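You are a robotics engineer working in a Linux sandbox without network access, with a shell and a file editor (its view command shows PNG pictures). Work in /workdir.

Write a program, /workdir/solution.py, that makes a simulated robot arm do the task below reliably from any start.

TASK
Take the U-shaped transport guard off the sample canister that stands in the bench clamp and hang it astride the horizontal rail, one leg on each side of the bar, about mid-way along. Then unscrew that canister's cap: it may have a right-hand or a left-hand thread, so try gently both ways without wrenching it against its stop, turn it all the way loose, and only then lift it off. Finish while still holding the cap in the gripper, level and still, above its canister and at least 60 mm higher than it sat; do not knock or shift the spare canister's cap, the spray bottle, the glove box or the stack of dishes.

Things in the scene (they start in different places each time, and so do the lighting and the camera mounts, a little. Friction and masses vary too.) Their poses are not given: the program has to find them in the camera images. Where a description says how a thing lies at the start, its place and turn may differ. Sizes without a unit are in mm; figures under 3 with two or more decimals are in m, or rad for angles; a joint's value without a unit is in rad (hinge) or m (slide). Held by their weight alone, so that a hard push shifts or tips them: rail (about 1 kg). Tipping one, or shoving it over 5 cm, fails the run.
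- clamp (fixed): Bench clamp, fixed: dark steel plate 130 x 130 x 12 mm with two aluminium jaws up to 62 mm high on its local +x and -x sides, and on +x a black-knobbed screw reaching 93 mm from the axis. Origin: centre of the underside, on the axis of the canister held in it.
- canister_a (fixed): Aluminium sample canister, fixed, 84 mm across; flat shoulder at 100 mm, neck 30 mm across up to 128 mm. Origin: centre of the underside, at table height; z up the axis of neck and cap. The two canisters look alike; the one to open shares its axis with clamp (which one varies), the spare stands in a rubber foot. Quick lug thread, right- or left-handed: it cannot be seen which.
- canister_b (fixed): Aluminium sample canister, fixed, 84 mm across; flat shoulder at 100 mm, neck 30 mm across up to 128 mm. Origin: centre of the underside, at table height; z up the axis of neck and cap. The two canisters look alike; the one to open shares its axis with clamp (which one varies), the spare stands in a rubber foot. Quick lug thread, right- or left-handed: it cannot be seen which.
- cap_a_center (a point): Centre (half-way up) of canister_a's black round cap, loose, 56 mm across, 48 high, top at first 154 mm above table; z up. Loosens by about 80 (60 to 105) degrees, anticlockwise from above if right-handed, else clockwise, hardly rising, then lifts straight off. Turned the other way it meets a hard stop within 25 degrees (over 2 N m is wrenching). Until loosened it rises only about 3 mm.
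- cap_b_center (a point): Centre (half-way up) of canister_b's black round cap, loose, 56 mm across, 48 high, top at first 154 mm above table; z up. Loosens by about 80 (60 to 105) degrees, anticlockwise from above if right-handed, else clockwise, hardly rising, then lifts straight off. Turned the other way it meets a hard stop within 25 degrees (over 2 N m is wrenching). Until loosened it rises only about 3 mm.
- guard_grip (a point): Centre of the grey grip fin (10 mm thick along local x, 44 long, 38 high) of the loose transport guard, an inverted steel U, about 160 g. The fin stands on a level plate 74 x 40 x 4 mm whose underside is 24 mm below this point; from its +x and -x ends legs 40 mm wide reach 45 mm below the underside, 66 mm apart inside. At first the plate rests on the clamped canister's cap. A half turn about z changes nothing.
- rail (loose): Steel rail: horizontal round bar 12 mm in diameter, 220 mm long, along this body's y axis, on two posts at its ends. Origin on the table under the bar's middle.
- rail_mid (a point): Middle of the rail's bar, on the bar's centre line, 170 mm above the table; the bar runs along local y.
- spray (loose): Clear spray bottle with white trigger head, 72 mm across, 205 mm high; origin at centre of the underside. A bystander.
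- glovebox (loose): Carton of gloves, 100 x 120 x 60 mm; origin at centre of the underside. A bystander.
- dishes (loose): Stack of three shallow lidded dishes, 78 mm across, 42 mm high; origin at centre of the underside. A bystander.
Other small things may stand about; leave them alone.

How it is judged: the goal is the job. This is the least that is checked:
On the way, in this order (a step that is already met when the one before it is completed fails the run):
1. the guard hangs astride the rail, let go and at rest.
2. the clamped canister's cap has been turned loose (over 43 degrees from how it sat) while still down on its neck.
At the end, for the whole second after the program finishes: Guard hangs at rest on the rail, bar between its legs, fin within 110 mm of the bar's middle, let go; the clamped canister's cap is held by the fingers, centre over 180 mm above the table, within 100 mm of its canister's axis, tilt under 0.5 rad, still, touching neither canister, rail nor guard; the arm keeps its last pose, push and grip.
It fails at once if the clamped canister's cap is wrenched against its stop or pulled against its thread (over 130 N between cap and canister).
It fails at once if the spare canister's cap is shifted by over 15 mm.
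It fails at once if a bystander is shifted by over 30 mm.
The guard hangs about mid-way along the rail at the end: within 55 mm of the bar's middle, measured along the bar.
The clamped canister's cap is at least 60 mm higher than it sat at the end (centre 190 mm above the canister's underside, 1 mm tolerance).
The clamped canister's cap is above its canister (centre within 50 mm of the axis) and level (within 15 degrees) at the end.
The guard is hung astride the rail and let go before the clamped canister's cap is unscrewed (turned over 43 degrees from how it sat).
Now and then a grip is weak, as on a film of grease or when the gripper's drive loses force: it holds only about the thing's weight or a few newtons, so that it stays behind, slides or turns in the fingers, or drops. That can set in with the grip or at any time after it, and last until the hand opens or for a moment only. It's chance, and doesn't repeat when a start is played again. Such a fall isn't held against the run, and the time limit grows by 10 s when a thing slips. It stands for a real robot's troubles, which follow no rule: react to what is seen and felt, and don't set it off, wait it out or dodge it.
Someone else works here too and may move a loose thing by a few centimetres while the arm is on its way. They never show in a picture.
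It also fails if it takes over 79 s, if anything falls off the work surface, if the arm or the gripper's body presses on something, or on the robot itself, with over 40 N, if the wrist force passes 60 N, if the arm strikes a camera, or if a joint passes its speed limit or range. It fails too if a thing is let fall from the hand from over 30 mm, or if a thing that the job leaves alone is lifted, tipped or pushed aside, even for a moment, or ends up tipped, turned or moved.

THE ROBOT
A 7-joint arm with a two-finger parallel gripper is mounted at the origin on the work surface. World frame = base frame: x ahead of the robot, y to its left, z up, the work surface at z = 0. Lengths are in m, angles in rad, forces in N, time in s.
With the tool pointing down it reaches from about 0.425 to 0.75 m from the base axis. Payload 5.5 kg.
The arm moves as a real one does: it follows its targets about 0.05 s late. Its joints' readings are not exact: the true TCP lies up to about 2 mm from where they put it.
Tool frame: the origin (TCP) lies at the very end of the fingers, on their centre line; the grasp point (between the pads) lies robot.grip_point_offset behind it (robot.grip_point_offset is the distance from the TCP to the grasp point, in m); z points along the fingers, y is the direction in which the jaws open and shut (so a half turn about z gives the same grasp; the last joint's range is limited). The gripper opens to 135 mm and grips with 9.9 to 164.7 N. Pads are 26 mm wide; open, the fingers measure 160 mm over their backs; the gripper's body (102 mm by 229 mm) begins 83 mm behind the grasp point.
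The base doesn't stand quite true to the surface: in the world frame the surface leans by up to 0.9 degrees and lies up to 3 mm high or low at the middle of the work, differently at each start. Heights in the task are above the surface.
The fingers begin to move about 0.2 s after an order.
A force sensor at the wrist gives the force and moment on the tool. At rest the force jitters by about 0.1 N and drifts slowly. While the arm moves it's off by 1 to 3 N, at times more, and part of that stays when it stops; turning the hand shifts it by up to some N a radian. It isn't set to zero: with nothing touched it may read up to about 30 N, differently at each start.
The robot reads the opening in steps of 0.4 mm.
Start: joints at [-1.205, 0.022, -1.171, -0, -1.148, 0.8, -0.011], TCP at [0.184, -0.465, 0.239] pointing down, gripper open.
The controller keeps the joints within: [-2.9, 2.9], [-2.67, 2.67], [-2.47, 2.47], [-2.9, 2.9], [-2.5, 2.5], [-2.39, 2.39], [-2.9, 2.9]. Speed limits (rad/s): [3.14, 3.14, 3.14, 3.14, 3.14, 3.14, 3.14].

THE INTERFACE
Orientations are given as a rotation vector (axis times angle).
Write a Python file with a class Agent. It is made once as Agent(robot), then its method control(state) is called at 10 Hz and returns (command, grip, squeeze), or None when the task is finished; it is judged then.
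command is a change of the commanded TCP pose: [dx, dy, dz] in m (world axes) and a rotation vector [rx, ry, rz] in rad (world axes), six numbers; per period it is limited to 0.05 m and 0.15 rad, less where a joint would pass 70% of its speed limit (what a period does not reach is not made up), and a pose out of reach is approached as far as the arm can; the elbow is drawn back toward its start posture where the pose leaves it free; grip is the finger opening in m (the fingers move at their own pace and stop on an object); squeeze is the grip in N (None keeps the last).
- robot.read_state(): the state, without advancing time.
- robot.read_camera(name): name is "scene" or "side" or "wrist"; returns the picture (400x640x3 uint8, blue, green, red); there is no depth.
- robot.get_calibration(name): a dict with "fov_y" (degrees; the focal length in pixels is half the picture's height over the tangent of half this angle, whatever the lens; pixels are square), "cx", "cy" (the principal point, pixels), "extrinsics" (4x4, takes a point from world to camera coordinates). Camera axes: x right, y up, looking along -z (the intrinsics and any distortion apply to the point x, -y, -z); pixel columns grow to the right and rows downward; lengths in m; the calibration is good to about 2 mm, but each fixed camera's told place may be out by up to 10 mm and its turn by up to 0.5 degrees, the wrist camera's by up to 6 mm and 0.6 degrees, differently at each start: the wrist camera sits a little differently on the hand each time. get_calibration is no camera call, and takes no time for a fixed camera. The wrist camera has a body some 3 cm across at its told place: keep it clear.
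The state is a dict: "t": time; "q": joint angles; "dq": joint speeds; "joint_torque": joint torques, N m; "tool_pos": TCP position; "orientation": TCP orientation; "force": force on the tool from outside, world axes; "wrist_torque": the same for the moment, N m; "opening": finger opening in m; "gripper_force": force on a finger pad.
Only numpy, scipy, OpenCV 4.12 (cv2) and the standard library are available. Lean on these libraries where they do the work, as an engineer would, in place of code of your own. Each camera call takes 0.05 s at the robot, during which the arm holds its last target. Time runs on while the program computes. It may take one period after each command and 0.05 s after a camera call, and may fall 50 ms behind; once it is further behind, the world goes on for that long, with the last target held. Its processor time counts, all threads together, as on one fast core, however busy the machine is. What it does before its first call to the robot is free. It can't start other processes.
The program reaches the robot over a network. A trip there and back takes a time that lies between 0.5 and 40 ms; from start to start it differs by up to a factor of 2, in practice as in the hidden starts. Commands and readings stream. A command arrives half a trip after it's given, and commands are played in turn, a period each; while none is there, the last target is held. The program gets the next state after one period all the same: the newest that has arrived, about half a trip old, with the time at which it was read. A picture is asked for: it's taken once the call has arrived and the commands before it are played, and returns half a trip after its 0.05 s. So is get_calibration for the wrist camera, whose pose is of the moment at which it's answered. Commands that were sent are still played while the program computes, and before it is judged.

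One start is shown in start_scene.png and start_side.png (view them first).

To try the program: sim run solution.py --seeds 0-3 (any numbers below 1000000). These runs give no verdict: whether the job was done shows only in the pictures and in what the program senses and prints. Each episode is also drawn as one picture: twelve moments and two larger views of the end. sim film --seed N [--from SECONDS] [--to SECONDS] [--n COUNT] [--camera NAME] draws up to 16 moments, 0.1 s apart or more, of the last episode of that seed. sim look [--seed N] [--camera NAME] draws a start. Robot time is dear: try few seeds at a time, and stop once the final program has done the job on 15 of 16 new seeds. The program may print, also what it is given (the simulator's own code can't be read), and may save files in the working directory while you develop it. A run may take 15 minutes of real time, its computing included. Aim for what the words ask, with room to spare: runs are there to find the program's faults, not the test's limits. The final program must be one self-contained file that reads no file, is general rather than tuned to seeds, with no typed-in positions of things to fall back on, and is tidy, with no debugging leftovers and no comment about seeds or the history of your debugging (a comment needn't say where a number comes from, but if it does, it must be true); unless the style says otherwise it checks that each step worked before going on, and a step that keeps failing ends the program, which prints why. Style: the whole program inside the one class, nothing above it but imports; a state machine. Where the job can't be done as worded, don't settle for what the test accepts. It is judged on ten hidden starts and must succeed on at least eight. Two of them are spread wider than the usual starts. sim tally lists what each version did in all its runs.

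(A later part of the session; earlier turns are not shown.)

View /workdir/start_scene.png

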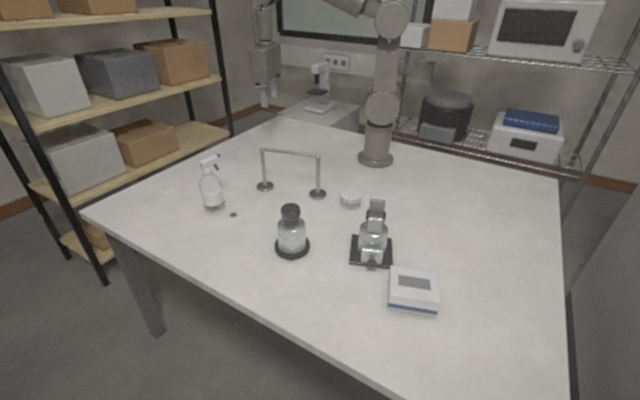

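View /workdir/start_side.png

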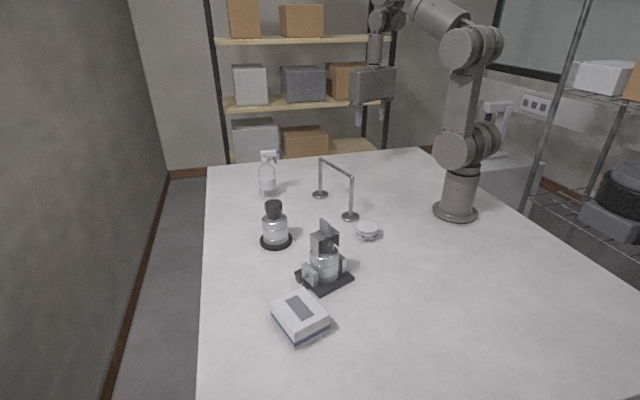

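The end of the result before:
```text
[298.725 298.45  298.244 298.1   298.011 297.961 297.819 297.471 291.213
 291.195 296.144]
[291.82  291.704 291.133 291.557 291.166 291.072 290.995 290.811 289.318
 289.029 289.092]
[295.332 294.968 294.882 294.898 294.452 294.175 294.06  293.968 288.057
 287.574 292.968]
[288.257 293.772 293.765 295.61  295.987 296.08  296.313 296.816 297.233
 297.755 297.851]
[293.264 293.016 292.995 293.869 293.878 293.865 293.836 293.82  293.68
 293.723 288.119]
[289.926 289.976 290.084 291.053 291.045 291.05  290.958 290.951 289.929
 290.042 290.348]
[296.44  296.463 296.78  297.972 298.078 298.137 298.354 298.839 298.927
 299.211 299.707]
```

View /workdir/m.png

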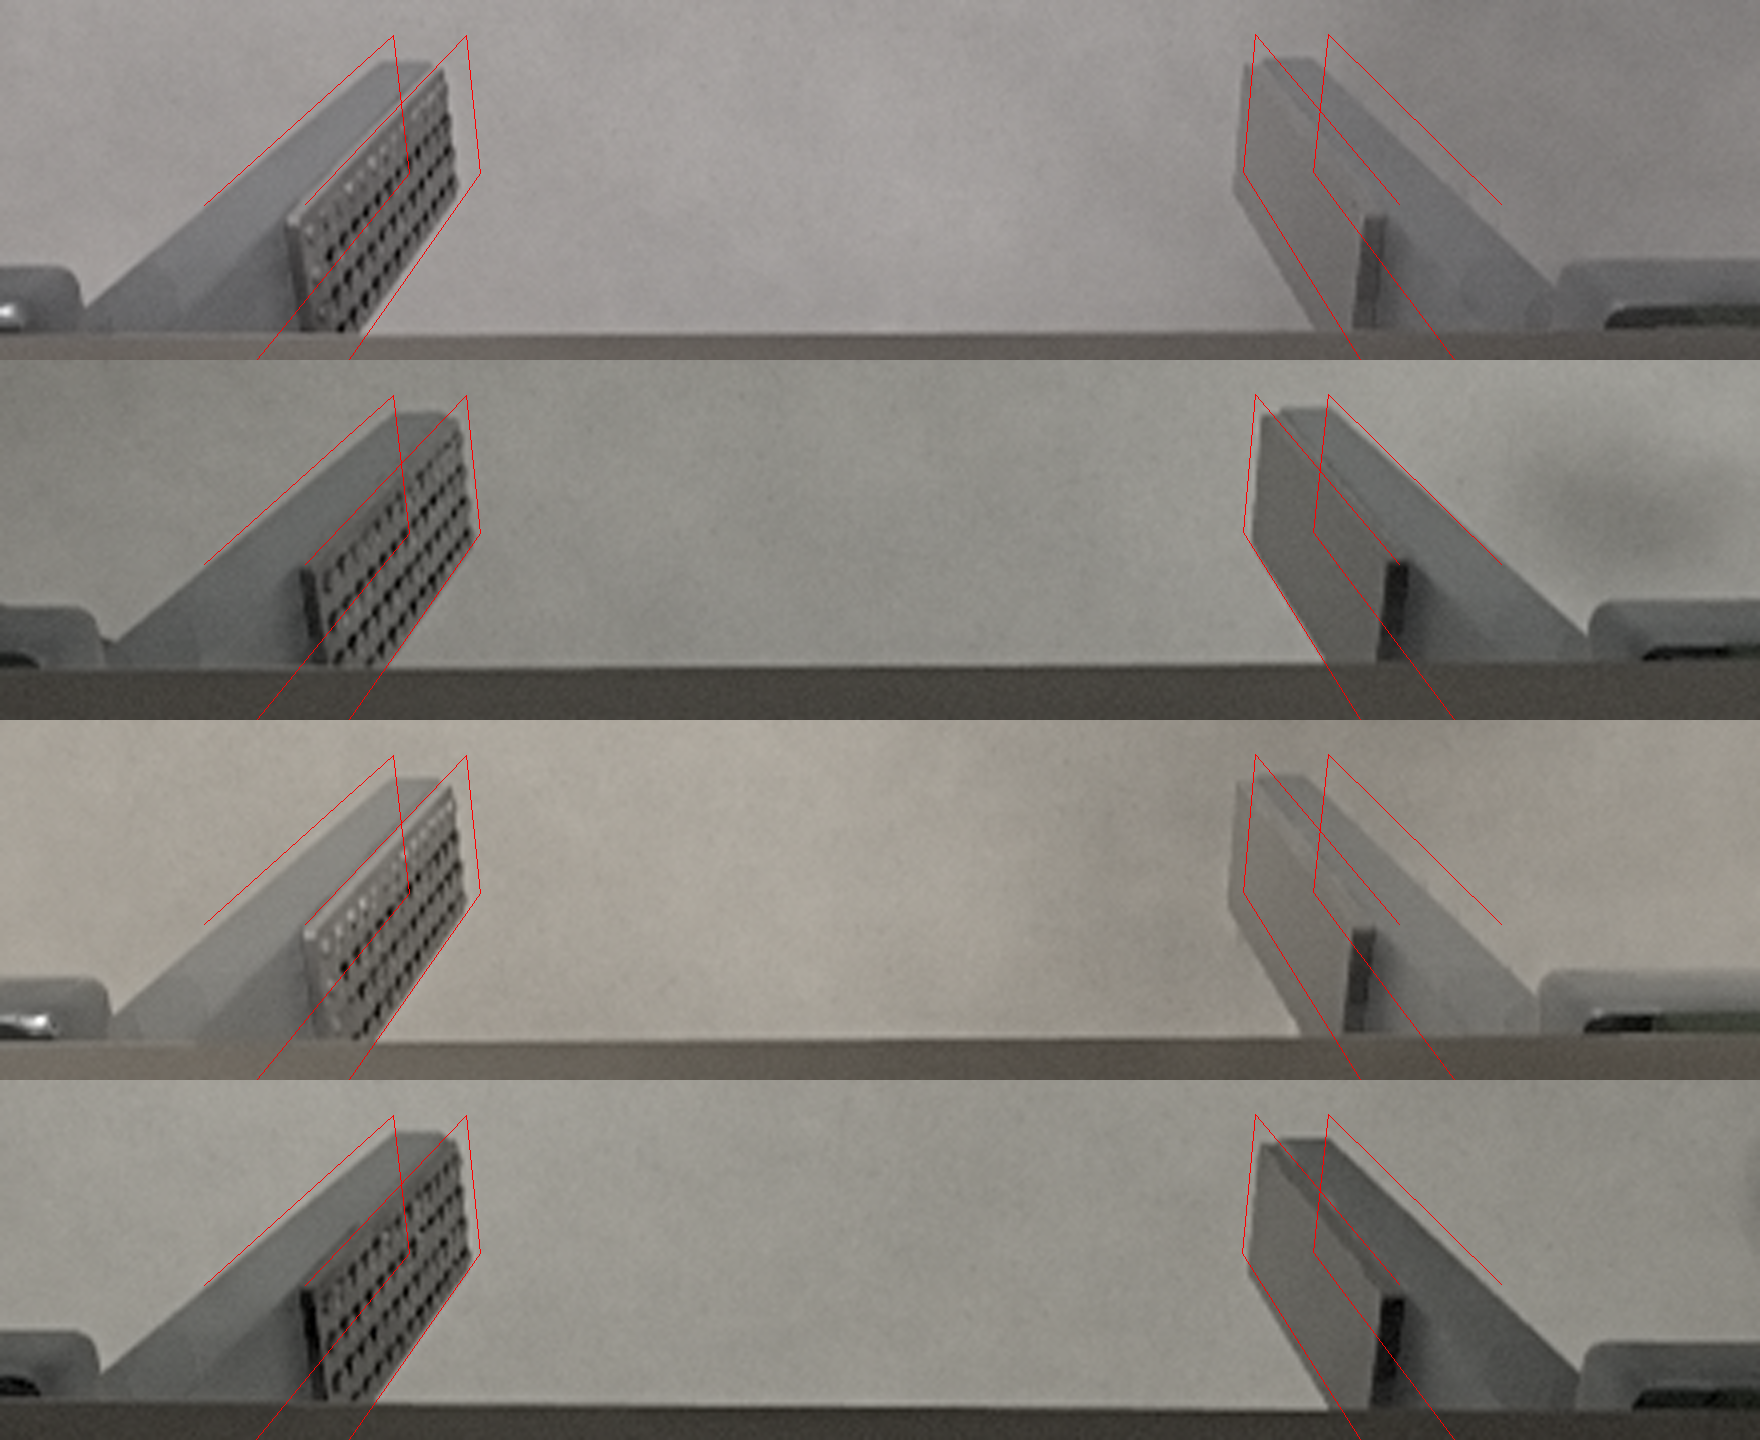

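```bash
cd /workdir; cat > vis.py <<'E'
from types import SimpleNamespace
import cv2
import numpy as np
from scipy.optimize import least_squares
from scipy.spatial.transform import Rotation

class Vis:
    # ---- geometry
    @staticmethod
    def frame(pos, rotvec=(0, 0, 0)):
        T = np.eye(4)
        T[:3, :3] = cv2.Rodrigues(np.array(rotvec, float))[0]
        T[:3, 3] = pos
        return T

    @staticmethod
    def apply(T, points):
        return points @ T[:3, :3].T + T[:3, 3]

    @classmethod
    def solid(cls, boxes=(), rods=(), step=4):
        """boxes: (centre, size); rods: (centre, axis, diameter, length); all in mm."""
        s = SimpleNamespace(step=step / 1e3)
        s.boxes = [(np.array(c) / 1e3, np.array(size) / 2e3) for c, size in boxes]
        s.rods = [(np.array(c) / 1e3, a, d / 2e3, l / 2e3) for c, a, d, l in rods]
        points, tangents = [np.zeros((0, 3))], [np.zeros((0, 3))]
        for c, half in s.boxes:
            for a in range(3):
                e, u, v = np.roll(np.eye(3), -a, axis=0)
                for i, j in cls.CORNERS:
                    p = c + (i * u + j * v) * half + np.outer(cls.spaced(half[a], s.step), e)
                    filled = sum(np.any([np.all(np.abs(p + 1e-4 * (m * u + n * v) - c2) < h2, axis=1)
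                                         for c2, h2 in s.boxes], axis=0) for m, n in cls.CORNERS)
                    points.append(p[filled % 2 == 1])
                    tangents.append(np.tile(e, (len(points[-1]), 1)))
        for c, a, radius, half in s.rods:
            e, u, v = np.roll(np.eye(3), -a, axis=0)
            if radius > 0.01:
                angle = cls.spaced(np.pi, s.step / radius)[:, None]
                for end in (-half, half):
                    points.append(c + end * e + radius * (np.cos(angle) * u + np.sin(angle) * v))
                    tangents.append(np.cos(angle) * v - np.sin(angle) * u)
        s.points, s.tangents = np.vstack(points), np.vstack(tangents)
        return s
    CORNERS = ((-1, -1), (-1, 1), (1, -1), (1, 1))

    @staticmethod
    def spaced(half, step):
        n = max(1, round(2 * half / step))
        return ((np.arange(n) + 0.5) * 2 / n - 1) * half

    @staticmethod
    def hides(solid, eye, points, grow=-2e-4):
        ray = points - eye + 1e-12
        hit = np.zeros(len(points), bool)
        for c, half in solid.boxes:
            a, b = (c - half - grow - eye) / ray, (c + half + grow - eye) / ray
            hit |= np.maximum(np.minimum(a, b).max(1), 0) < np.minimum(np.maximum(a, b).min(1), 1)
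        for c, axis, radius, half in solid.rods:
            o, d = np.roll(eye - c, -axis), np.roll(ray, -axis, axis=1)
            a, b = (-half - grow - o[0]) / d[:, 0], (half + grow - o[0]) / d[:, 0]
            dd = (d[:, 1:] ** 2).sum(1)
            mid = -d[:, 1:] @ o[1:] / dd
            span = np.sqrt(np.maximum(mid ** 2 - (o[1:] @ o[1:] - (radius + grow) ** 2) / dd, 0))
            hit |= (np.maximum(np.maximum(np.minimum(a, b), mid - span), 0)
                    < np.minimum(np.minimum(np.maximum(a, b), mid + span), 1))
        return hit

    def outline(self, view, solid, pose, others=()):
        """Visible edge points of a solid, and their tangents, in its own frame."""
        camera = view.hand @ self.mount
        eye = self.apply(np.linalg.inv(pose), camera[:3, 3])
        points, tangents = [solid.points], [solid.tangents]
        for c, a, radius, half in solid.rods:
            e = np.eye(3)[a]
            out = (eye - c) * (1 - e)
            k = radius / np.linalg.norm(out)
            if k < 1:
                along = np.outer(self.spaced(half, solid.step), e)
                for side in (-1, 1):
                    points.append(c + along + k * (k * out + side * np.sqrt(1 - k * k) * np.cross(e, out)))
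                    tangents.append(np.tile(e, (len(along), 1)))
        points, tangents = np.vstack(points), np.vstack(tangents)
        keep = ~self.hides(solid, eye, points)
        points, tangents = points[keep], tangents[keep]
        world = self.apply(pose, points)
        u, v = np.round(self.project(camera, world)).astype(int).T
        keep = view.clear[np.clip(v, 0, 399), np.clip(u, 0, 639)] > 0
        for other, at in others:
            into = np.linalg.inv(at)
            keep &= ~self.hides(other, self.apply(into, camera[:3, 3]), self.apply(into, world))
        return points[keep], tangents[keep]

    def project(self, camera, points):
        p = (points - camera[:3, 3]) @ camera[:3, :3]
        xy = p[..., :2] / np.maximum(p[..., 2:], 1e-3)
        return self.centre + self.focal * xy * (1 + self.k1 * np.minimum((xy ** 2).sum(-1, keepdims=True), 3))
    k1 = 0.0

    def set_camera(self, calibration, hand):
        self.focal = 200 / np.tan(np.radians(calibration["fov_y"]) / 2)
        self.centre = np.array([calibration["cx"], calibration["cy"]])
        self.told_mount = np.linalg.inv(hand) @ self.told_camera(calibration)
        self.mount = self.told_mount

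    @staticmethod
    def told_camera(calibration):
        return np.linalg.inv(calibration["extrinsics"]) @ np.diag([1.0, -1, -1, 1])

    def make_view(self, picture, calibration, opening):
        grey = cv2.cvtColor(picture, cv2.COLOR_BGR2GRAY).astype(np.float32)
        view = SimpleNamespace(hand=self.told_camera(calibration) @ np.linalg.inv(self.told_mount), picture=picture,
                               grey=np.log(cv2.GaussianBlur(grey, (0, 0), 0.7) + 25), opening=opening)
        view.clear = np.zeros(grey.shape, np.uint8)
        view.clear[3:283, 3:-3] = 1
        for side in (-1, 1):
            for ys, zs in (((-0.004, 0.017), (0.003, -0.1)), ((0, 0.08), (-0.085, -0.1))):
                corners = np.array([(x, side * (opening / 2 + y), z) for x in (-0.017, 0.017) for y in ys for z in zs])
                hull = cv2.convexHull(self.project(self.mount, corners).astype(np.int32))
                cv2.fillConvexPoly(view.clear, hull, 0)
        return view

    # ---- coarse
    CELL = 0.003
    def plan_gradient(self, views, height):
        x, y = np.meshgrid(np.arange(0.2, 0.9, self.CELL), np.arange(-0.62, 0.62, self.CELL))
        grid = np.dstack([x, y, np.full_like(x, height)])
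        fields = []
        for view in views:
            uv = self.project(view.hand @ self.mount, grid).astype(np.float32)
            plan = cv2.remap(view.grey, uv, None, cv2.INTER_LINEAR)
            seen = cv2.remap(view.clear, uv, None, cv2.INTER_NEAREST)
            g = cv2.Sobel(plan, -1, 1, 0) + 1j * cv2.Sobel(plan, -1, 0, 1)
            fields.append(g * seen / np.sqrt(np.abs(g) ** 2 + 0.3 ** 2))
        return grid, np.array(fields)

    def correlate(self, field, points, normals):
        size = int(np.abs(points).max() / self.CELL) + 2
        kernel = np.zeros((2 * size + 1,) * 2, np.complex64)
        col, row = np.round(points.T / self.CELL).astype(int) + size
        np.add.at(kernel, (row, col), normals / len(normals))
        return sum(cv2.filter2D(np.float32(part(field)), -1, np.float32(part(kernel)), borderType=cv2.BORDER_CONSTANT)
                   for part in (np.real, np.imag))

    def spot_clamp(self, views):
        grid, fields = self.plan_gradient(views, 0.012)
        field = fields.mean(0)
        side = 0.065 + 1j * self.spaced(0.065, self.CELL)
        best = []
        for yaw in np.radians(np.arange(0, 90, 5)):
            normals = np.repeat(np.exp(1j * yaw) * 1j ** np.arange(4), len(side))
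            p = normals * np.tile(side, 4)
            _, score, _, (col, row) = cv2.minMaxLoc(self.correlate(field, np.c_[p.real, p.imag], normals))
            best.append((score, *grid[row, col, :2], yaw))
        return max(best)

    def spot_rail(self, views):
        grid, fields = self.plan_gradient(views, 0.170)
        bar = (fields ** 2).mean(0)
        ring = np.exp(1j * self.spaced(np.pi, 0.05))
        feet = self.correlate((self.plan_gradient(views, 0.008)[1] ** 2).mean(0), 0.035 * np.c_[ring.real, ring.imag], ring ** 2)
        feet = cv2.dilate(feet, np.ones((3, 3)))
        along = 1j * self.spaced(0.11, self.CELL)
        best = []
        for yaw in np.radians(np.arange(-90, 90, 3)):
            turn = np.exp(1j * yaw)
            p = np.r_[along - 0.006, along + 0.006] * turn
            score = self.correlate(bar, np.c_[p.real, p.imag], np.full(len(p), turn ** 2))
            end = 0.11j * turn / self.CELL
            for s in (-1, 1):
                score += 0.5 * np.roll(feet, (round(s * end.imag), round(s * end.real)), (0, 1))
            _, score, _, (col, row) = cv2.minMaxLoc(score)
            best.append((score, *grid[row, col, :2], yaw))
        return max(best)

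    # ---- fine
    def match(self, view, solid, pose, others, reach):
        points, tangents = self.outline(view, solid, pose, others)
        camera = np.linalg.inv(pose) @ view.hand @ self.mount
        uv = self.project(camera, points)
        along = self.project(camera, points + 1e-3 * tangents) - uv
        along /= np.linalg.norm(along, axis=1, keepdims=True) + 1e-9
        normal = along[:, ::-1] * [1, -1]
        if not len(points):
            return points, uv, normal, np.zeros(0)
        offsets = np.arange(-reach - 1, reach + 1.01, 0.5)
        line = uv[:, None] + offsets[:, None] * normal[:, None]
        profile = np.mean([cv2.remap(view.grey, np.float32(line + k * along[:, None]), None, cv2.INTER_LINEAR,
                                     borderMode=cv2.BORDER_REPLICATE) for k in (-1.5, 0, 1.5)], axis=0)
        slope = np.abs(profile[:, 2:] - profile[:, :-2])
        a, b, c = slope[:, :-2], slope[:, 1:-1], slope[:, 2:]
        strength = np.where((b > a) & (b >= c), b / (b + 0.04), 0)
        k = np.argmax(strength * np.exp(-(offsets[2:-2] / reach) ** 2), axis=1)
        at = np.arange(len(k)), k
        shift = offsets[2:-2][k] + 0.25 * np.clip((a[at] - c[at]) / np.minimum(a[at] - 2 * b[at] + c[at], -1e-6), -1, 1)
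        return points, uv + shift[:, None] * normal, normal, strength[at]

    def fit(self, views, place, guess, spread, reaches=(5, 3, 2, 2), calibrate=False):
        """place(values, view) -> list of (solid, pose)"""
        guess, spread = np.array(guess, float), np.array(spread, float)
        n = len(guess)
        x = np.zeros(n)
        if calibrate:
            x = np.r_[x, self.mount_error]
        def scene(x):
            if calibrate:
                self.mount_error = x[n:]
                self.mount = self.told_mount @ self.frame(0.004 * x[n:n + 3], 0.006 * x[n + 3:])
            return place(guess + x[:n] * spread)
        def misses(x):
            things = scene(x)
            return np.concatenate([((self.project(view.hand @ self.mount, self.apply(things[i][1], p)) - uv) * normal).sum(1)
                                   for view, i, p, uv, normal, _ in found])
        for reach in reaches:
            things = scene(x)
            found = [(view, i, *self.match(view, *things[i], things[:i] + things[i + 1:], reach))
                     for view in views for i in range(len(things))]
            strength = np.concatenate([f[-1] for f in found])
            for _ in range(2):
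                weight = strength / np.sqrt(1 + (misses(x) / (0.3 * reach)) ** 2)
                x = least_squares(lambda x: np.r_[0.5 * weight * misses(x), x], x, method="lm", max_nfev=2 * len(x) + 4, ftol=1e-3).x
        good = strength * np.exp(-misses(x) ** 2)
        self.dbg = found, misses(x), strength
        return guess + x[:n] * spread, good.sum() / max(len(good), 30)
    mount_error = np.zeros(6)

    def shapes(self):
        self.guard = self.solid([((0, 0, -0.5), (10, 44, 39)), ((0, 0, -22), (74, 40, 4)),
                                 ((35, 0, -46.5), (4, 40, 45)), ((-35, 0, -46.5), (4, 40, 45))], step=3)
        self.cap = self.solid(rods=[((0, 0, 0), 2, 56, 48)], step=3)
        self.clamp = self.solid([((0, 0, 6), (130, 130, 12))], [((0, 0, 56), 2, 84, 88)], step=5)
        self.rail = self.solid(rods=[((0, 0, 170), 1, 12, 220)] + [((0, y, z), 2, d, l) for y in (-110, 110) for z, d, l in ((89, 12, 162), (4, 70, 8))], step=5)
E
cat > dbg.py <<'E'
import cv2,numpy as np,pickle,glob,time
from scipy.spatial.transform import Rotation as Ro
np.set_printoptions(precision=4,suppress=True,linewidth=170)
def load(f,cls):
    d=[x for x in pickle.load(open(f,'rb')) if x[0]=='wrist']
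    v=cls(); v.shapes(); st=d[0][3]
    v.set_camera(d[0][2],v.frame(st['tool_pos'],st['orientation']))
    return v,[v.make_view(x[1],x[2],x[3]['opening']) for x in d]
def draw(v,view,things,c,size=80,zoom=4,dots=True):
    cam=view.hand@v.mount; u0=np.round(v.project(cam,np.array(c))-size).astype(int)
    M=np.array([[zoom,0,-u0[0]*zoom],[0,zoom,-u0[1]*zoom]],float)
    im=cv2.warpAffine(view.picture,M,(2*size*zoom,)*2,flags=cv2.INTER_CUBIC)
    im=cv2.convertScaleAbs(im,alpha=1.3)
    if dots:
      for i,(s,T) in enumerate(things):
        p,_=v.outline(view,s,T,things[:i]+things[i+1:])
        for u in v.project(cam,v.apply(T,p)): cv2.circle(im,tuple(np.round((u-u0)*zoom).astype(int).tolist()),1,[(0,0,255),(0,255,0),(255,128,0),(0,255,255)][i%4],-1)
    return im
def grid(ims,n,f='m.png'):
    ims=list(ims)
    while len(ims)%n: ims.append(ims[0]*0)
    cv2.imwrite(f,np.vstack([np.hstack(ims[i:i+n]) for i in range(0,len(ims),n)]))
E
cat > t1.py <<'E'
from dbg import *; from vis import Vis
o=[]
for f in sorted(glob.glob('data/a*')):
    v,V=load(f,Vis); V=V[1:]; t=time.process_time()
    c=v.spot_clamp(V); r=v.spot_rail(V); t1=time.process_time()
    place=lambda p:[(v.clamp,v.frame(p[:3],(0,0,p[3]))),(v.rail,v.frame(p[4:7],(0,0,p[7])))]
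    p,q=v.fit(V,place,[c[1],c[2],0,c[3],r[1],r[2],0,r[3]],[.01,.01,.005,.1]*2,calibrate=True)
    print(np.array(c),np.array(r),p,q,v.mount_error,t1-t,time.process_time()-t1)
    o.append(draw(v,V[2 if p[5]>0 else 0],place(p),p[4:7]+[0,0,.1],size=120,zoom=2))
    o.append(draw(v,V[0 if p[5]>0 else 2],place(p),p[:3],size=60,zoom=4))
grid(o,4)
E
OMP_NUM_THREADS=1 python3 t1.py
```

View /workdir/m.png

```text
[ 0.6103  0.491  -0.26    0.4363] [ 0.9869  0.548   0.292  -0.0524] [ 0.4882 -0.2604 -0.0022  0.4517  0.5482  0.2991  0.0019 -0.0443] 0.4539107393158937 [ 0.9088 -0.3209 -0.1192  0.0778  0.4079  0.994 ] 0.707510761 0.12721531900000005
[ 0.6187  0.521  -0.263   1.309 ] [1.0995 0.491  0.358  0.2094] [ 0.5185 -0.2645 -0.0044  1.3089  0.4911  0.3596  0.005   0.2015] 0.5021073971558224 [ 1.0165 -0.0718  0.0815  0.1732 -0.1297  0.6709] 0.7210380270000001 0.12890991900000004
[0.5083 0.5    0.223  1.309 ] [ 1.1463  0.59   -0.152   0.2094] [ 0.4976  0.2336 -0.003   1.2477  0.588  -0.1527 -0.0003  0.2028] 0.38920217242960653 [ 0.6602 -0.4304 -0.6616  0.2294  0.4794  0.9121] 0.6994362789999999 0.1361174919999999
[0.6771 0.512  0.298  0.2618] [ 1.0279  0.584  -0.302  -0.1047] [ 0.5117  0.3021 -0.0013  0.2857  0.5835 -0.3055  0.0002 -0.0815] 0.47952498433548857 [-0.1053  0.439  -0.0481  0.2138  0.0034 -0.0531] 0.6970864379999999 0.12863290900000024
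[ 0.5156  0.476  -0.23    0.2618] [1.1116 0.587  0.25   0.2618] [ 0.4784 -0.2339 -0.0013  0.2897  0.5884  0.2546  0.0022  0.2582] 0.47195293221440193 [-0.325  -0.233   0.0967 -1.0706  0.3357 -0.0538] 0.7031673410000003 0.1332450509999994
[ 0.6369  0.416  -0.113   1.309 ] [ 1.0571  0.476   0.316  -0.2618] [ 0.4171 -0.1131  0.0008  1.3303  0.476   0.3181  0.0003 -0.2351] 0.3794642484929504 [0.0505 0.2261 0.2542 0.2583 0.3101 0.2239] 0.670386208 0.12017171599999976
[0.6926 0.47   0.253  1.1345] [ 0.9622  0.437  -0.188  -0.2094] [ 0.4658  0.2541 -0.0042  1.1141  0.4353 -0.1926 -0.0017 -0.2048] 0.4783238427749048 [-0.2707  0.2824 -0.8957  0.4739  0.1185 -0.2217] 0.6590687630000005 0.11523184499999939
```

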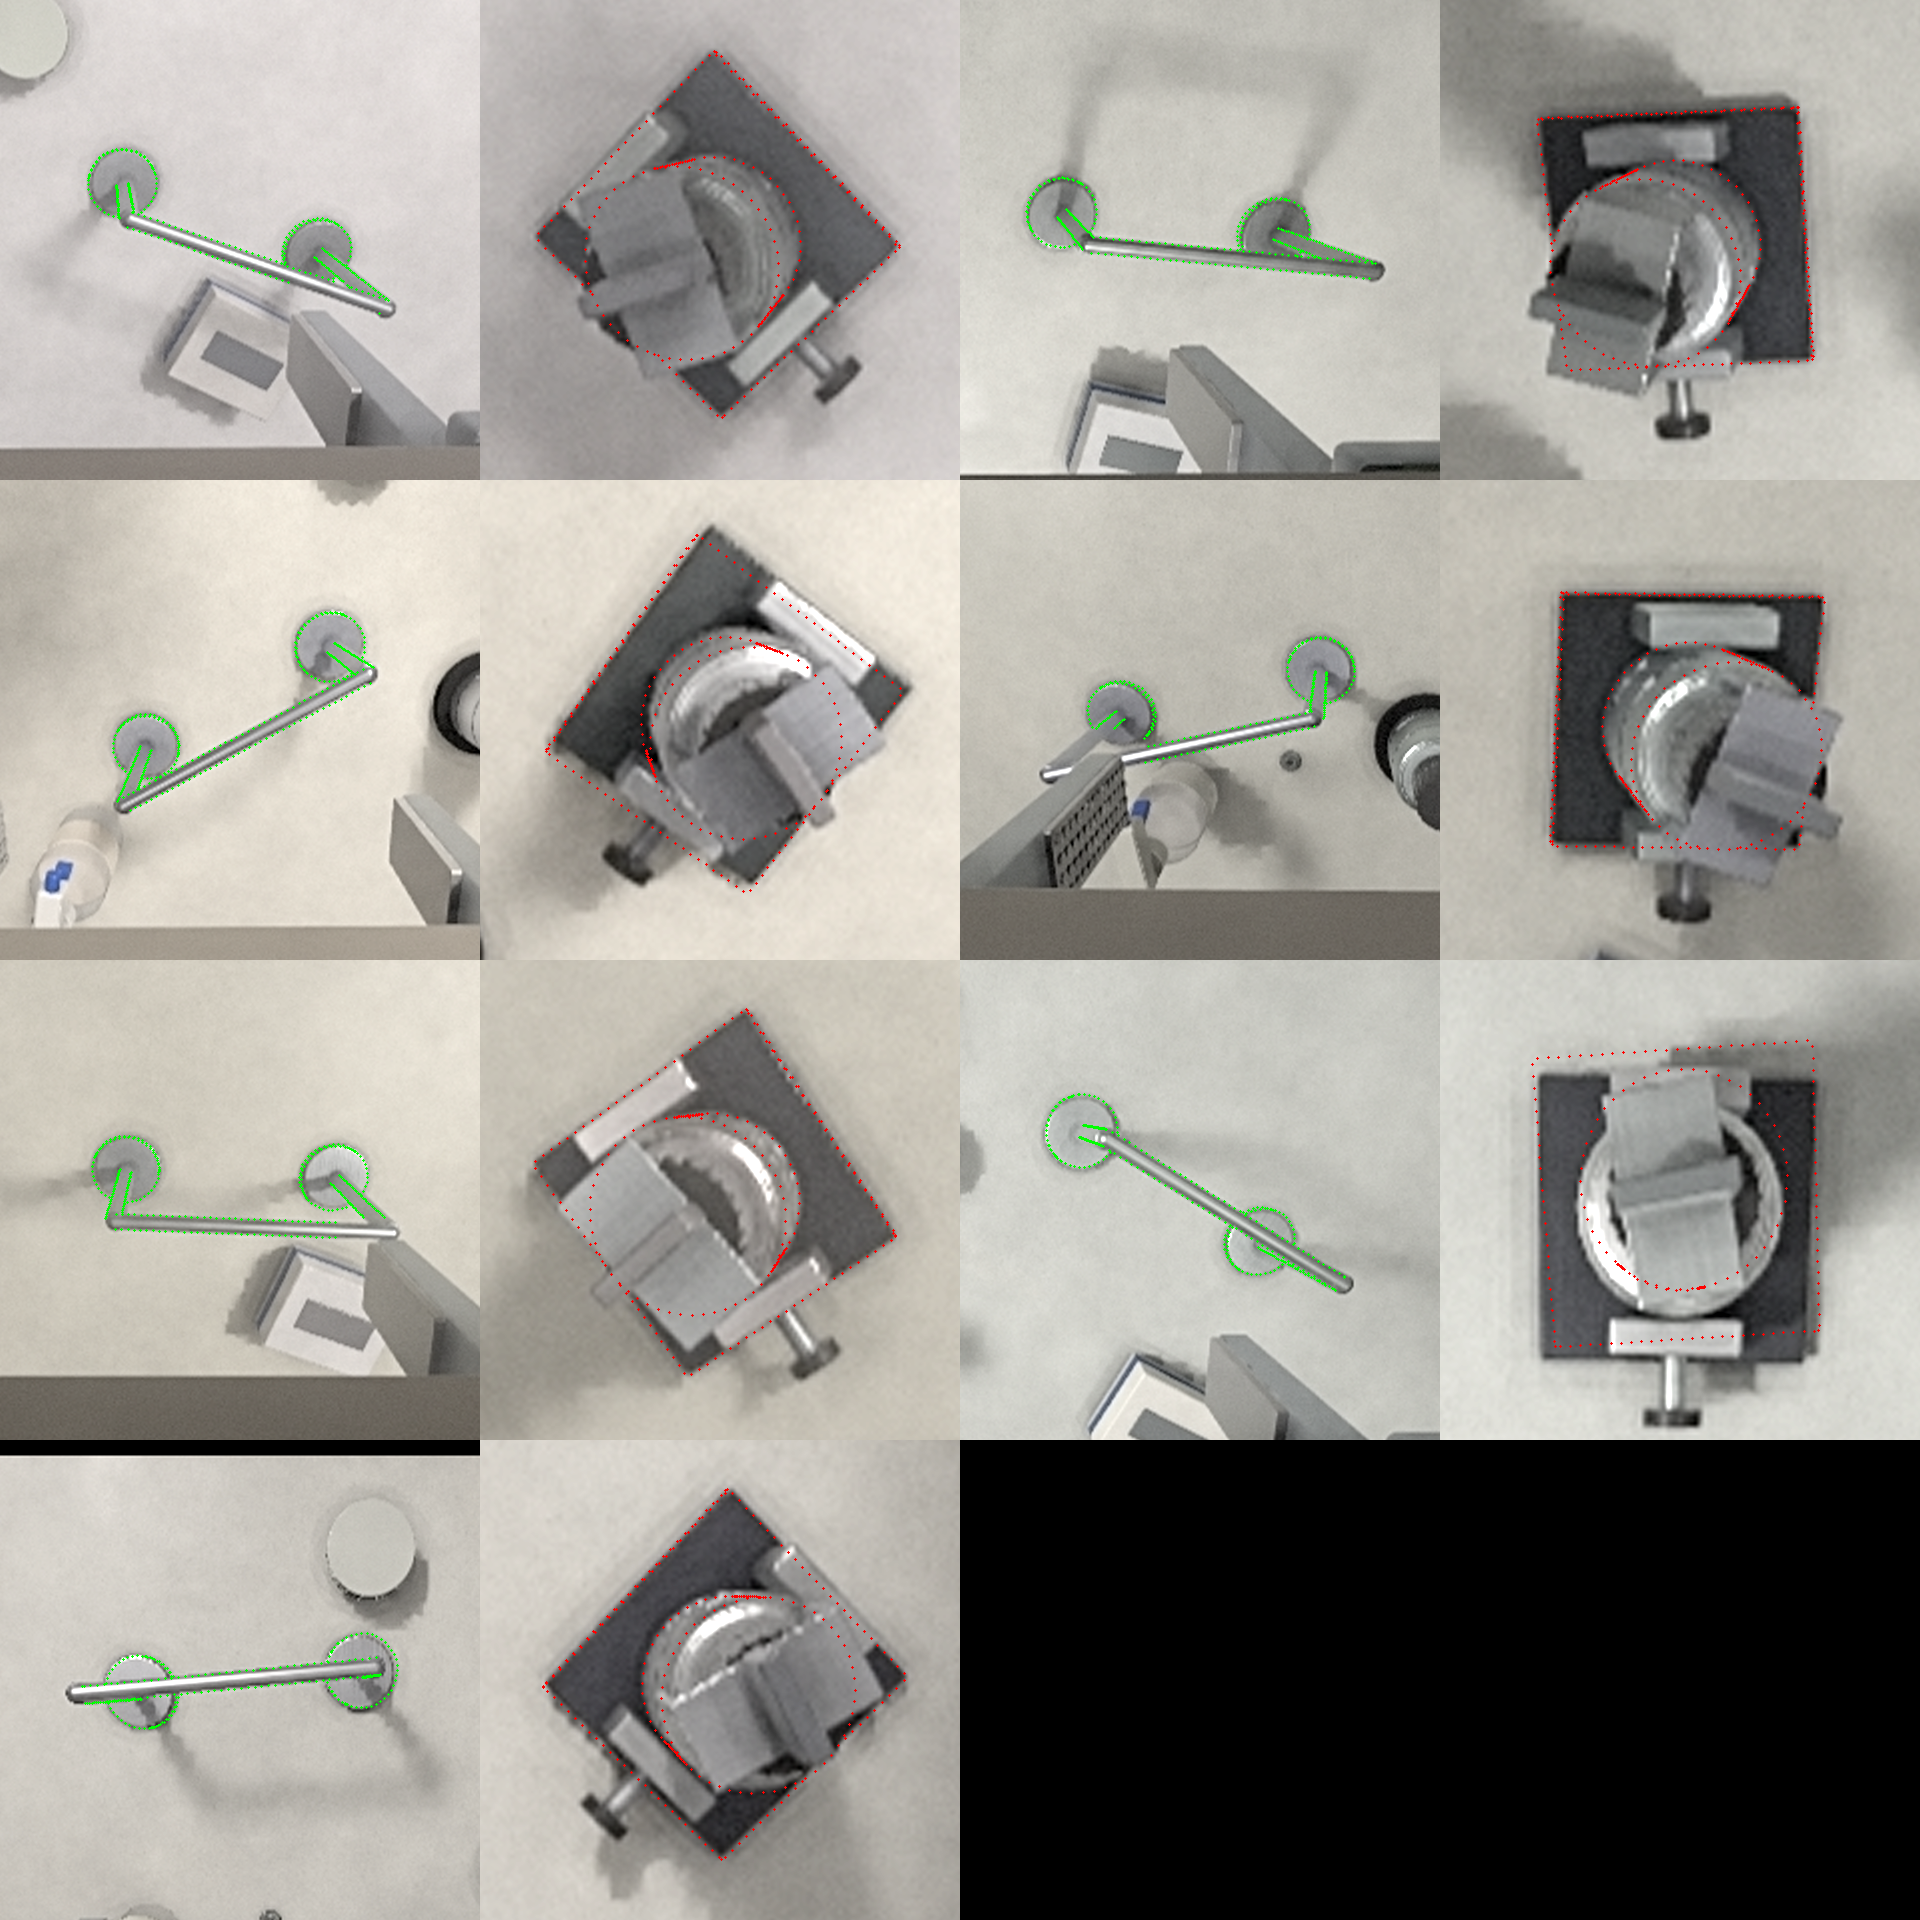

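```bash
cd /workdir; cat > t2.py <<'E'
from dbg import *; from vis import Vis
o=[]
for f in ['data/a02.pkl','data/a05.pkl']:
    v,V=load(f,Vis); V=V[1:]
    c=v.spot_clamp(V); r=v.spot_rail(V)
    place=lambda p:[(v.clamp,v.frame(p[:3],(0,0,p[3]))),(v.rail,v.frame(p[4:7],(0,0,p[7])))]
    p=np.array([c[1],c[2],0,c[3],r[1],r[2],0,r[3]])
    for w in V: o.append(draw(v,w,place(p),p[:3],size=60,zoom=4))
    for w in V: o.append(draw(v,w,place(p),p[4:7]+[0,0,.1],size=120,zoom=2))
    for x in pickle.load(open(f,'rb')):
        if x[0]=='wrist': print(x[3]['t'],x[3]['tool_pos'],x[3]['dq'])
    for w in V: print(w.hand[:3,3])
grid(o,3)
E
OMP_NUM_THREADS=1 python3 t2.py
```

View /workdir/m.png

```text
0.225 [ 0.1839 -0.4646  0.238 ] [ 0.0002  0.0007 -0.0005  0.0001 -0.0001  0.0006  0.0008]
2.625 [ 0.5363 -0.1661  0.4308] [-0.0007 -0.     -0.0236 -0.0007  0.0054  0.0042  0.0004]
3.825 [0.5602 0.0001 0.4304] [-0.0016 -0.0036 -0.0027  0.0005  0.0012  0.0002  0.0004]
5.1667 [0.5351 0.1652 0.4305] [-0.0006 -0.0007 -0.0004  0.0003  0.0021  0.0008 -0.0004]
[ 0.5363 -0.1661  0.4309]
[0.5602 0.0001 0.4304]
[0.5351 0.1652 0.4306]
0.2 [ 0.1839 -0.4646  0.238 ] [ 0.0002 -0.0001 -0.0004 -0.0001  0.0002 -0.0005  0.0007]
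2.5833 [ 0.5364 -0.1661  0.4309] [ 0.0001  0.0001 -0.0237  0.0002  0.0074  0.0049  0.0001]
3.7667 [0.5602 0.0001 0.4304] [-0.0013 -0.0044 -0.0031  0.0005  0.0041  0.0027  0.0008]
5.0833 [0.5351 0.1652 0.4306] [-0.0003 -0.0013 -0.0015 -0.0001  0.0017 -0.0006 -0.0009]
[ 0.5364 -0.1661  0.4309]
[0.5602 0.0001 0.4304]
[0.5351 0.1652 0.4306]
```

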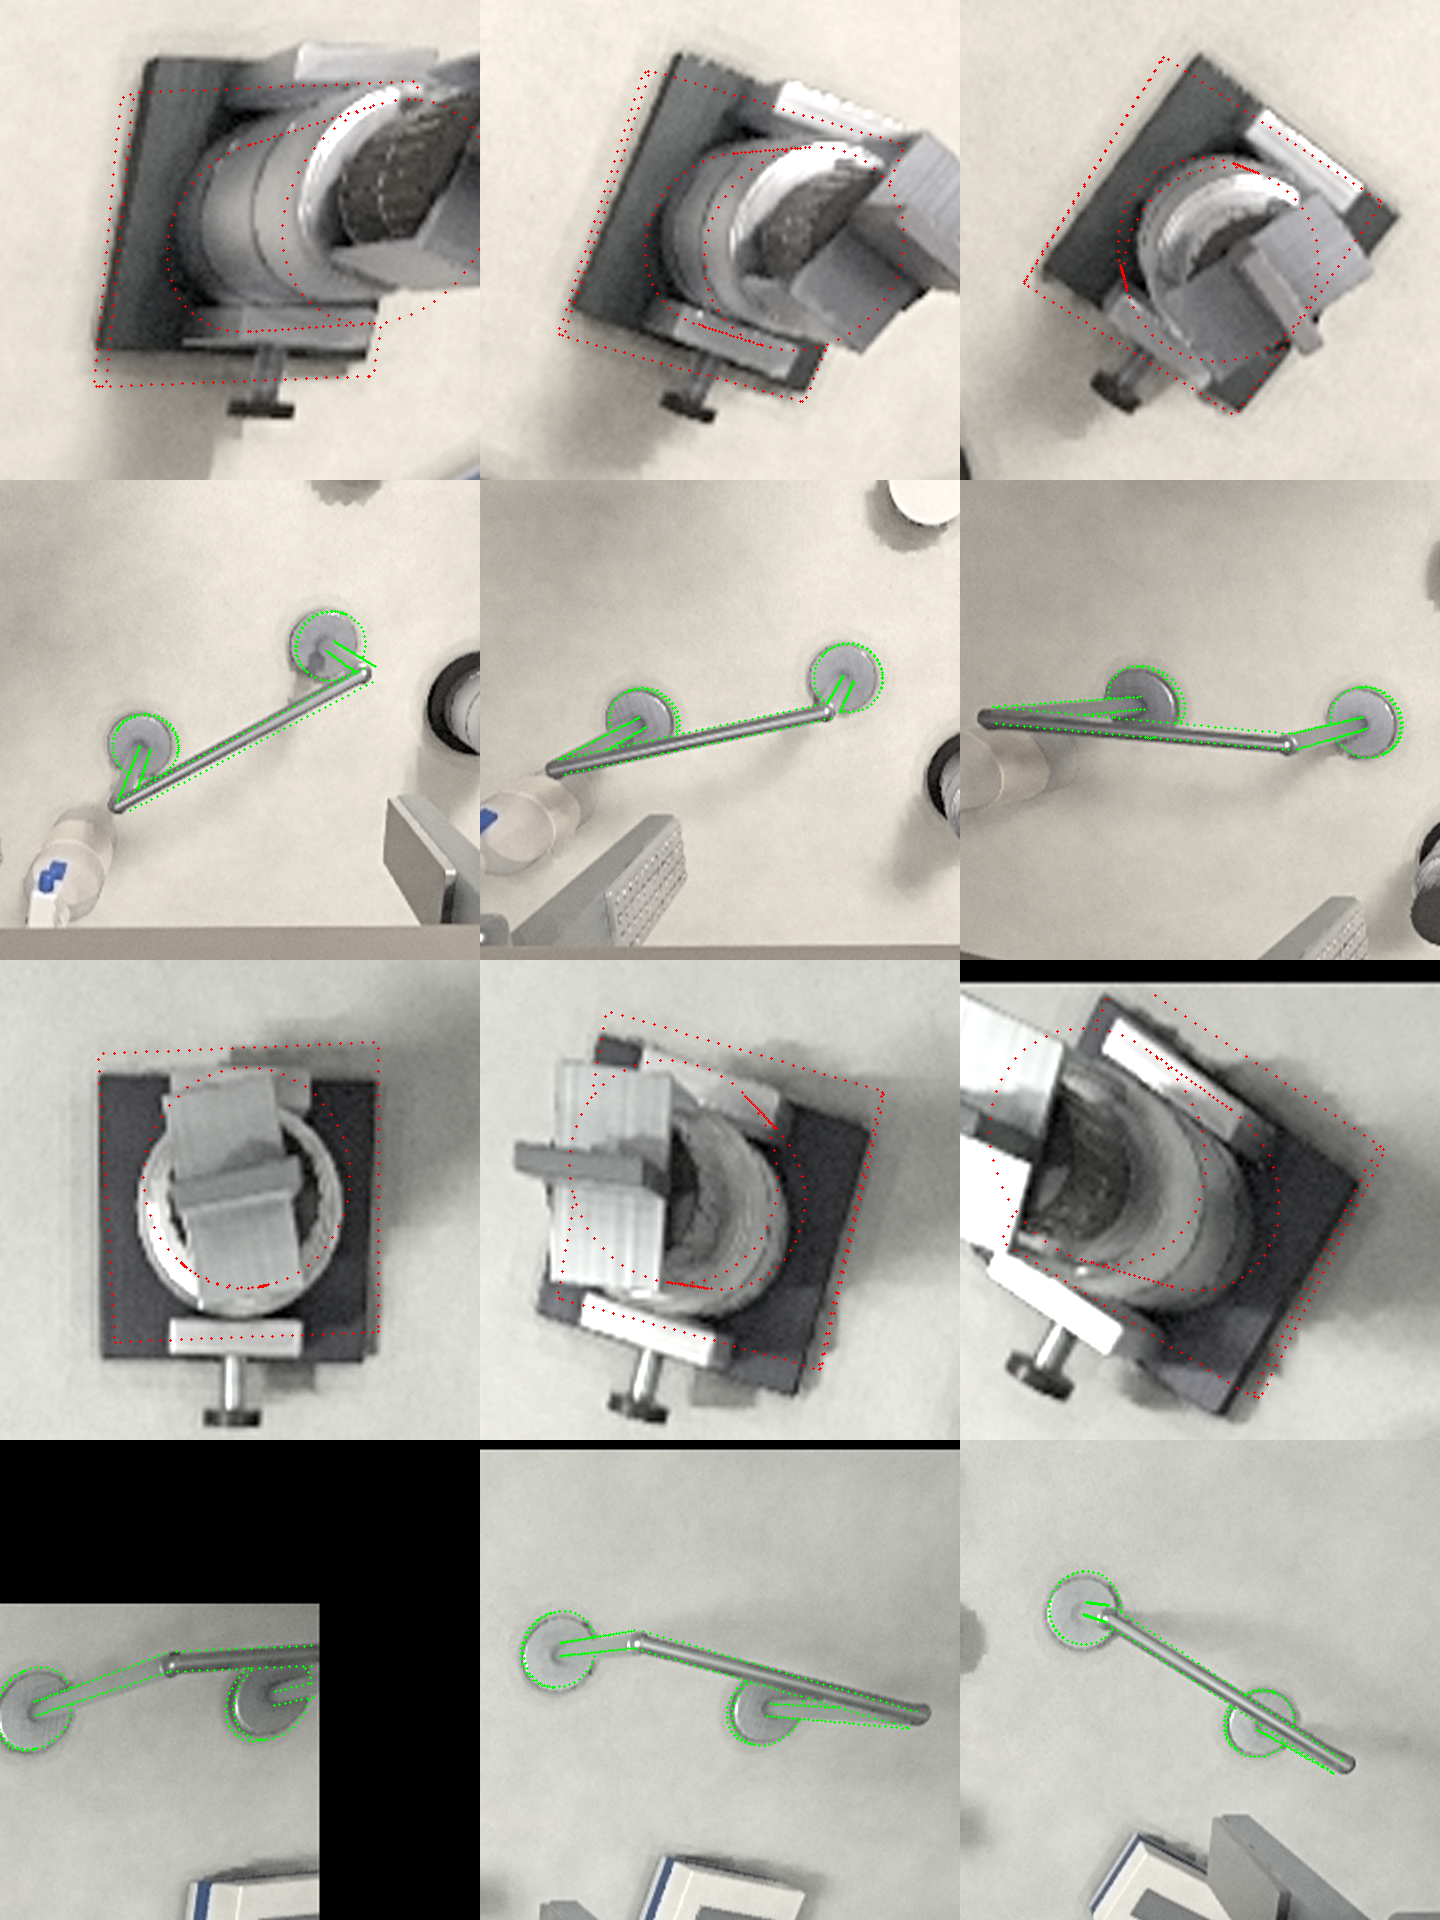

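```bash
cd /workdir; python3 - <<'E'
s=open('vis.py').read()
s=s.replace("def plan_gradient(self, views, height):","def plan_gradient(self, views, height, contrast=0.3):").replace("np.abs(g) ** 2 + 0.3 ** 2","np.abs(g) ** 2 + contrast ** 2").replace("self.plan_gradient(views, 0.012)","self.plan_gradient(views, 0.012, 3.0)")
s=s.replace("side = 0.065 + 1j * self.spaced(0.065, self.CELL)","side = 0.065 + 1j * self.spaced(0.065, self.CELL)\n        side = side[np.abs(side.imag) > 0.03]")
open('vis.py','w').write(s)
E
OMP_NUM_THREADS=1 python3 t1.py
cat > p2b.py <<'E'

import pickle, os
class Agent(Vis):
    def __init__(s, robot):
        s.r=robot; s.g=None; s.out=[]; s.shapes(); s.log=[]
        np.set_printoptions(precision=4,suppress=True)
    def snap(s,n='wrist'):
        im=s.r.read_camera(n); c=s.r.get_calibration(n); st=s.r.read_state()
        s.out.append((n,im,c,st))
        if len(s.out)==1: s.set_camera(c,s.frame(st['tool_pos'],st['orientation']))
        return s.make_view(im,c,st['opening'])
    def go(s,az,r,z,psi,n):
        p0=s.cur; p1=np.array([az,r,z,psi]); prev=p0
        xyz=lambda p:np.array([p[1]*np.cos(p[0]),p[1]*np.sin(p[0]),p[2]])
        for i in range(1,n+1):
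            u=i/n; u=u*u*(3-2*u); p=p0+(p1-p0)*u; s.cmd=xyz(p)
            yield np.r_[xyz(p)-xyz(prev),0,0,p[0]-prev[0]+p[3]-prev[3]],0.135,None
            prev=p
        s.cur=p1
        for i in range(3): yield np.zeros(6),0.135,None
    def run(s):
        p=s.st['tool_pos']; s.cur=np.array([np.arctan2(p[1],p[0]),np.hypot(*p[:2]),p[2],0]); s.cmd=p
        s.snap(); V=[]
        yield from s.go(-0.35,0.56,0.43,0,16); V.append(s.snap())
        yield from s.go(0.35,0.56,0.43,0,10); V.append(s.snap())
        c=s.spot_clamp(V); az=np.arctan2(c[2],c[1]); r=np.hypot(c[1],c[2])
        yield from s.go(az,r+.02,0.27,0,14); s.snap()
        yield from s.go(az,r,0.25,1.57,18); s.snap()
        yield from s.go(az,r,0.25,-1.57,34); s.snap()
        k=len([f for f in os.listdir('data') if f[0]=='b'])
        pickle.dump(s.out,open('data/b%02d.pkl'%k,'wb')); pickle.dump(s.log,open('data/lb%02d.pkl'%k,'wb'))
    def control(s, st):
        s.st=st
        if s.g is None: s.g=s.run()
        r=next(s.g,None); s.log.append((st,s.cmd)); return r
E
cat vis.py p2b.py > p2.py; sim run p2.py --seeds 1-6 | grep -v drawn
```

```text
[ 0.2877  0.491  -0.263   0.4363] [ 0.9869  0.548   0.292  -0.0524] [ 0.4885 -0.2608 -0.002   0.4515  0.5487  0.2991  0.0017 -0.0448] 0.45586394934959895 [ 0.909  -0.3049 -0.139  -0.0081  0.3634  1.0562] 0.7251241669999999 0.1331398319999999
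[ 0.3471  0.518  -0.266   1.309 ] [1.0995 0.491  0.358  0.2094] [ 0.5178 -0.2648 -0.0032  1.3081  0.4909  0.359   0.0047  0.201 ] 0.5031354958951685 [ 0.9886 -0.1456  0.2108  0.2465 -0.2301  0.7335] 0.7230249579999999 0.12874210900000005
[0.2942 0.494  0.229  1.2217] [ 1.1463  0.59   -0.152   0.2094] [ 0.4952  0.2385 -0.0017  1.2192  0.5902 -0.151  -0.0009  0.2024] 0.48952717416684915 [ 0.9288 -0.3402 -0.5144 -0.4812  0.5795  1.1735] 0.6989885579999999 0.1341185010000001
[0.4146 0.512  0.298  0.2618] [ 1.0279  0.584  -0.302  -0.1047] [ 0.5117  0.3021 -0.0013  0.2857  0.5835 -0.3055  0.0002 -0.0815] 0.47952498433548857 [-0.1053  0.439  -0.0481  0.2138  0.0034 -0.0531] 0.7000387290000001 0.12896937899999994
[ 0.2752  0.476  -0.23    0.2618] [1.1116 0.587  0.25   0.2618] [ 0.4784 -0.2339 -0.0013  0.2897  0.5884  0.2546  0.0022  0.2582] 0.47195293221440193 [-0.325  -0.233   0.0967 -1.0706  0.3357 -0.0538] 0.6979613380000003 0.13703687299999956
[ 0.3259  0.428  -0.119   1.2217] [ 1.0571  0.476   0.316  -0.2618] [ 0.4294 -0.1187  0.0011  1.2505  0.4776  0.3189  0.0002 -0.2342] 0.4982424426602376 [-0.1553  0.6393  0.4099  0.2126  0.6912  0.1872] 0.6945002169999999 0.12991193000000045
[0.3484 0.467  0.25   1.1345] [ 0.9622  0.437  -0.188  -0.2094] [ 0.4642  0.253  -0.0043  1.1138  0.4344 -0.193  -0.0007 -0.2045] 0.4874662008255419 [-0.3849  0.2288 -0.7786  0.754   0.0408 -0.3161] 0.6862348540000003 0.13050549999999994
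seed 1: ran (12.7 s, 0.17 s of it while the program computed)
  peaks (forces smoothed over 0.04 s; joint_speed as a share of its limit): {'wrist_N': 4.02, 'joint_speed': 0.44}
seed 2: ran (12.65 s, 0.17 s of it while the program computed)
  peaks (forces smoothed over 0.04 s; joint_speed as a share of its limit): {'wrist_N': 4.02, 'joint_speed': 0.44}
seed 3: ran (12.66 s, 0.17 s of it while the program computed)
  peaks (forces smoothed over 0.04 s; joint_speed as a share of its limit): {'wrist_N': 4.02, 'joint_speed': 0.44}
seed 4: ran (12.63 s, 0.17 s of it while the program computed)
  peaks (forces smoothed over 0.04 s; joint_speed as a share of its limit): {'wrist_N': 4.02, 'joint_speed': 0.44}
seed 5: ran (12.59 s, 0.14 s of it while the program computed)
  peaks (forces smoothed over 0.04 s; joint_speed as a share of its limit): {'wrist_N': 4.02, 'joint_speed': 0.44}
seed 6: ran (12.62 s, 0.15 s of it while the program computed)
  peaks (forces smoothed over 0.04 s; joint_speed as a share of its limit): {'wrist_N': 4.02, 'joint_speed': 0.44}
6 run
```

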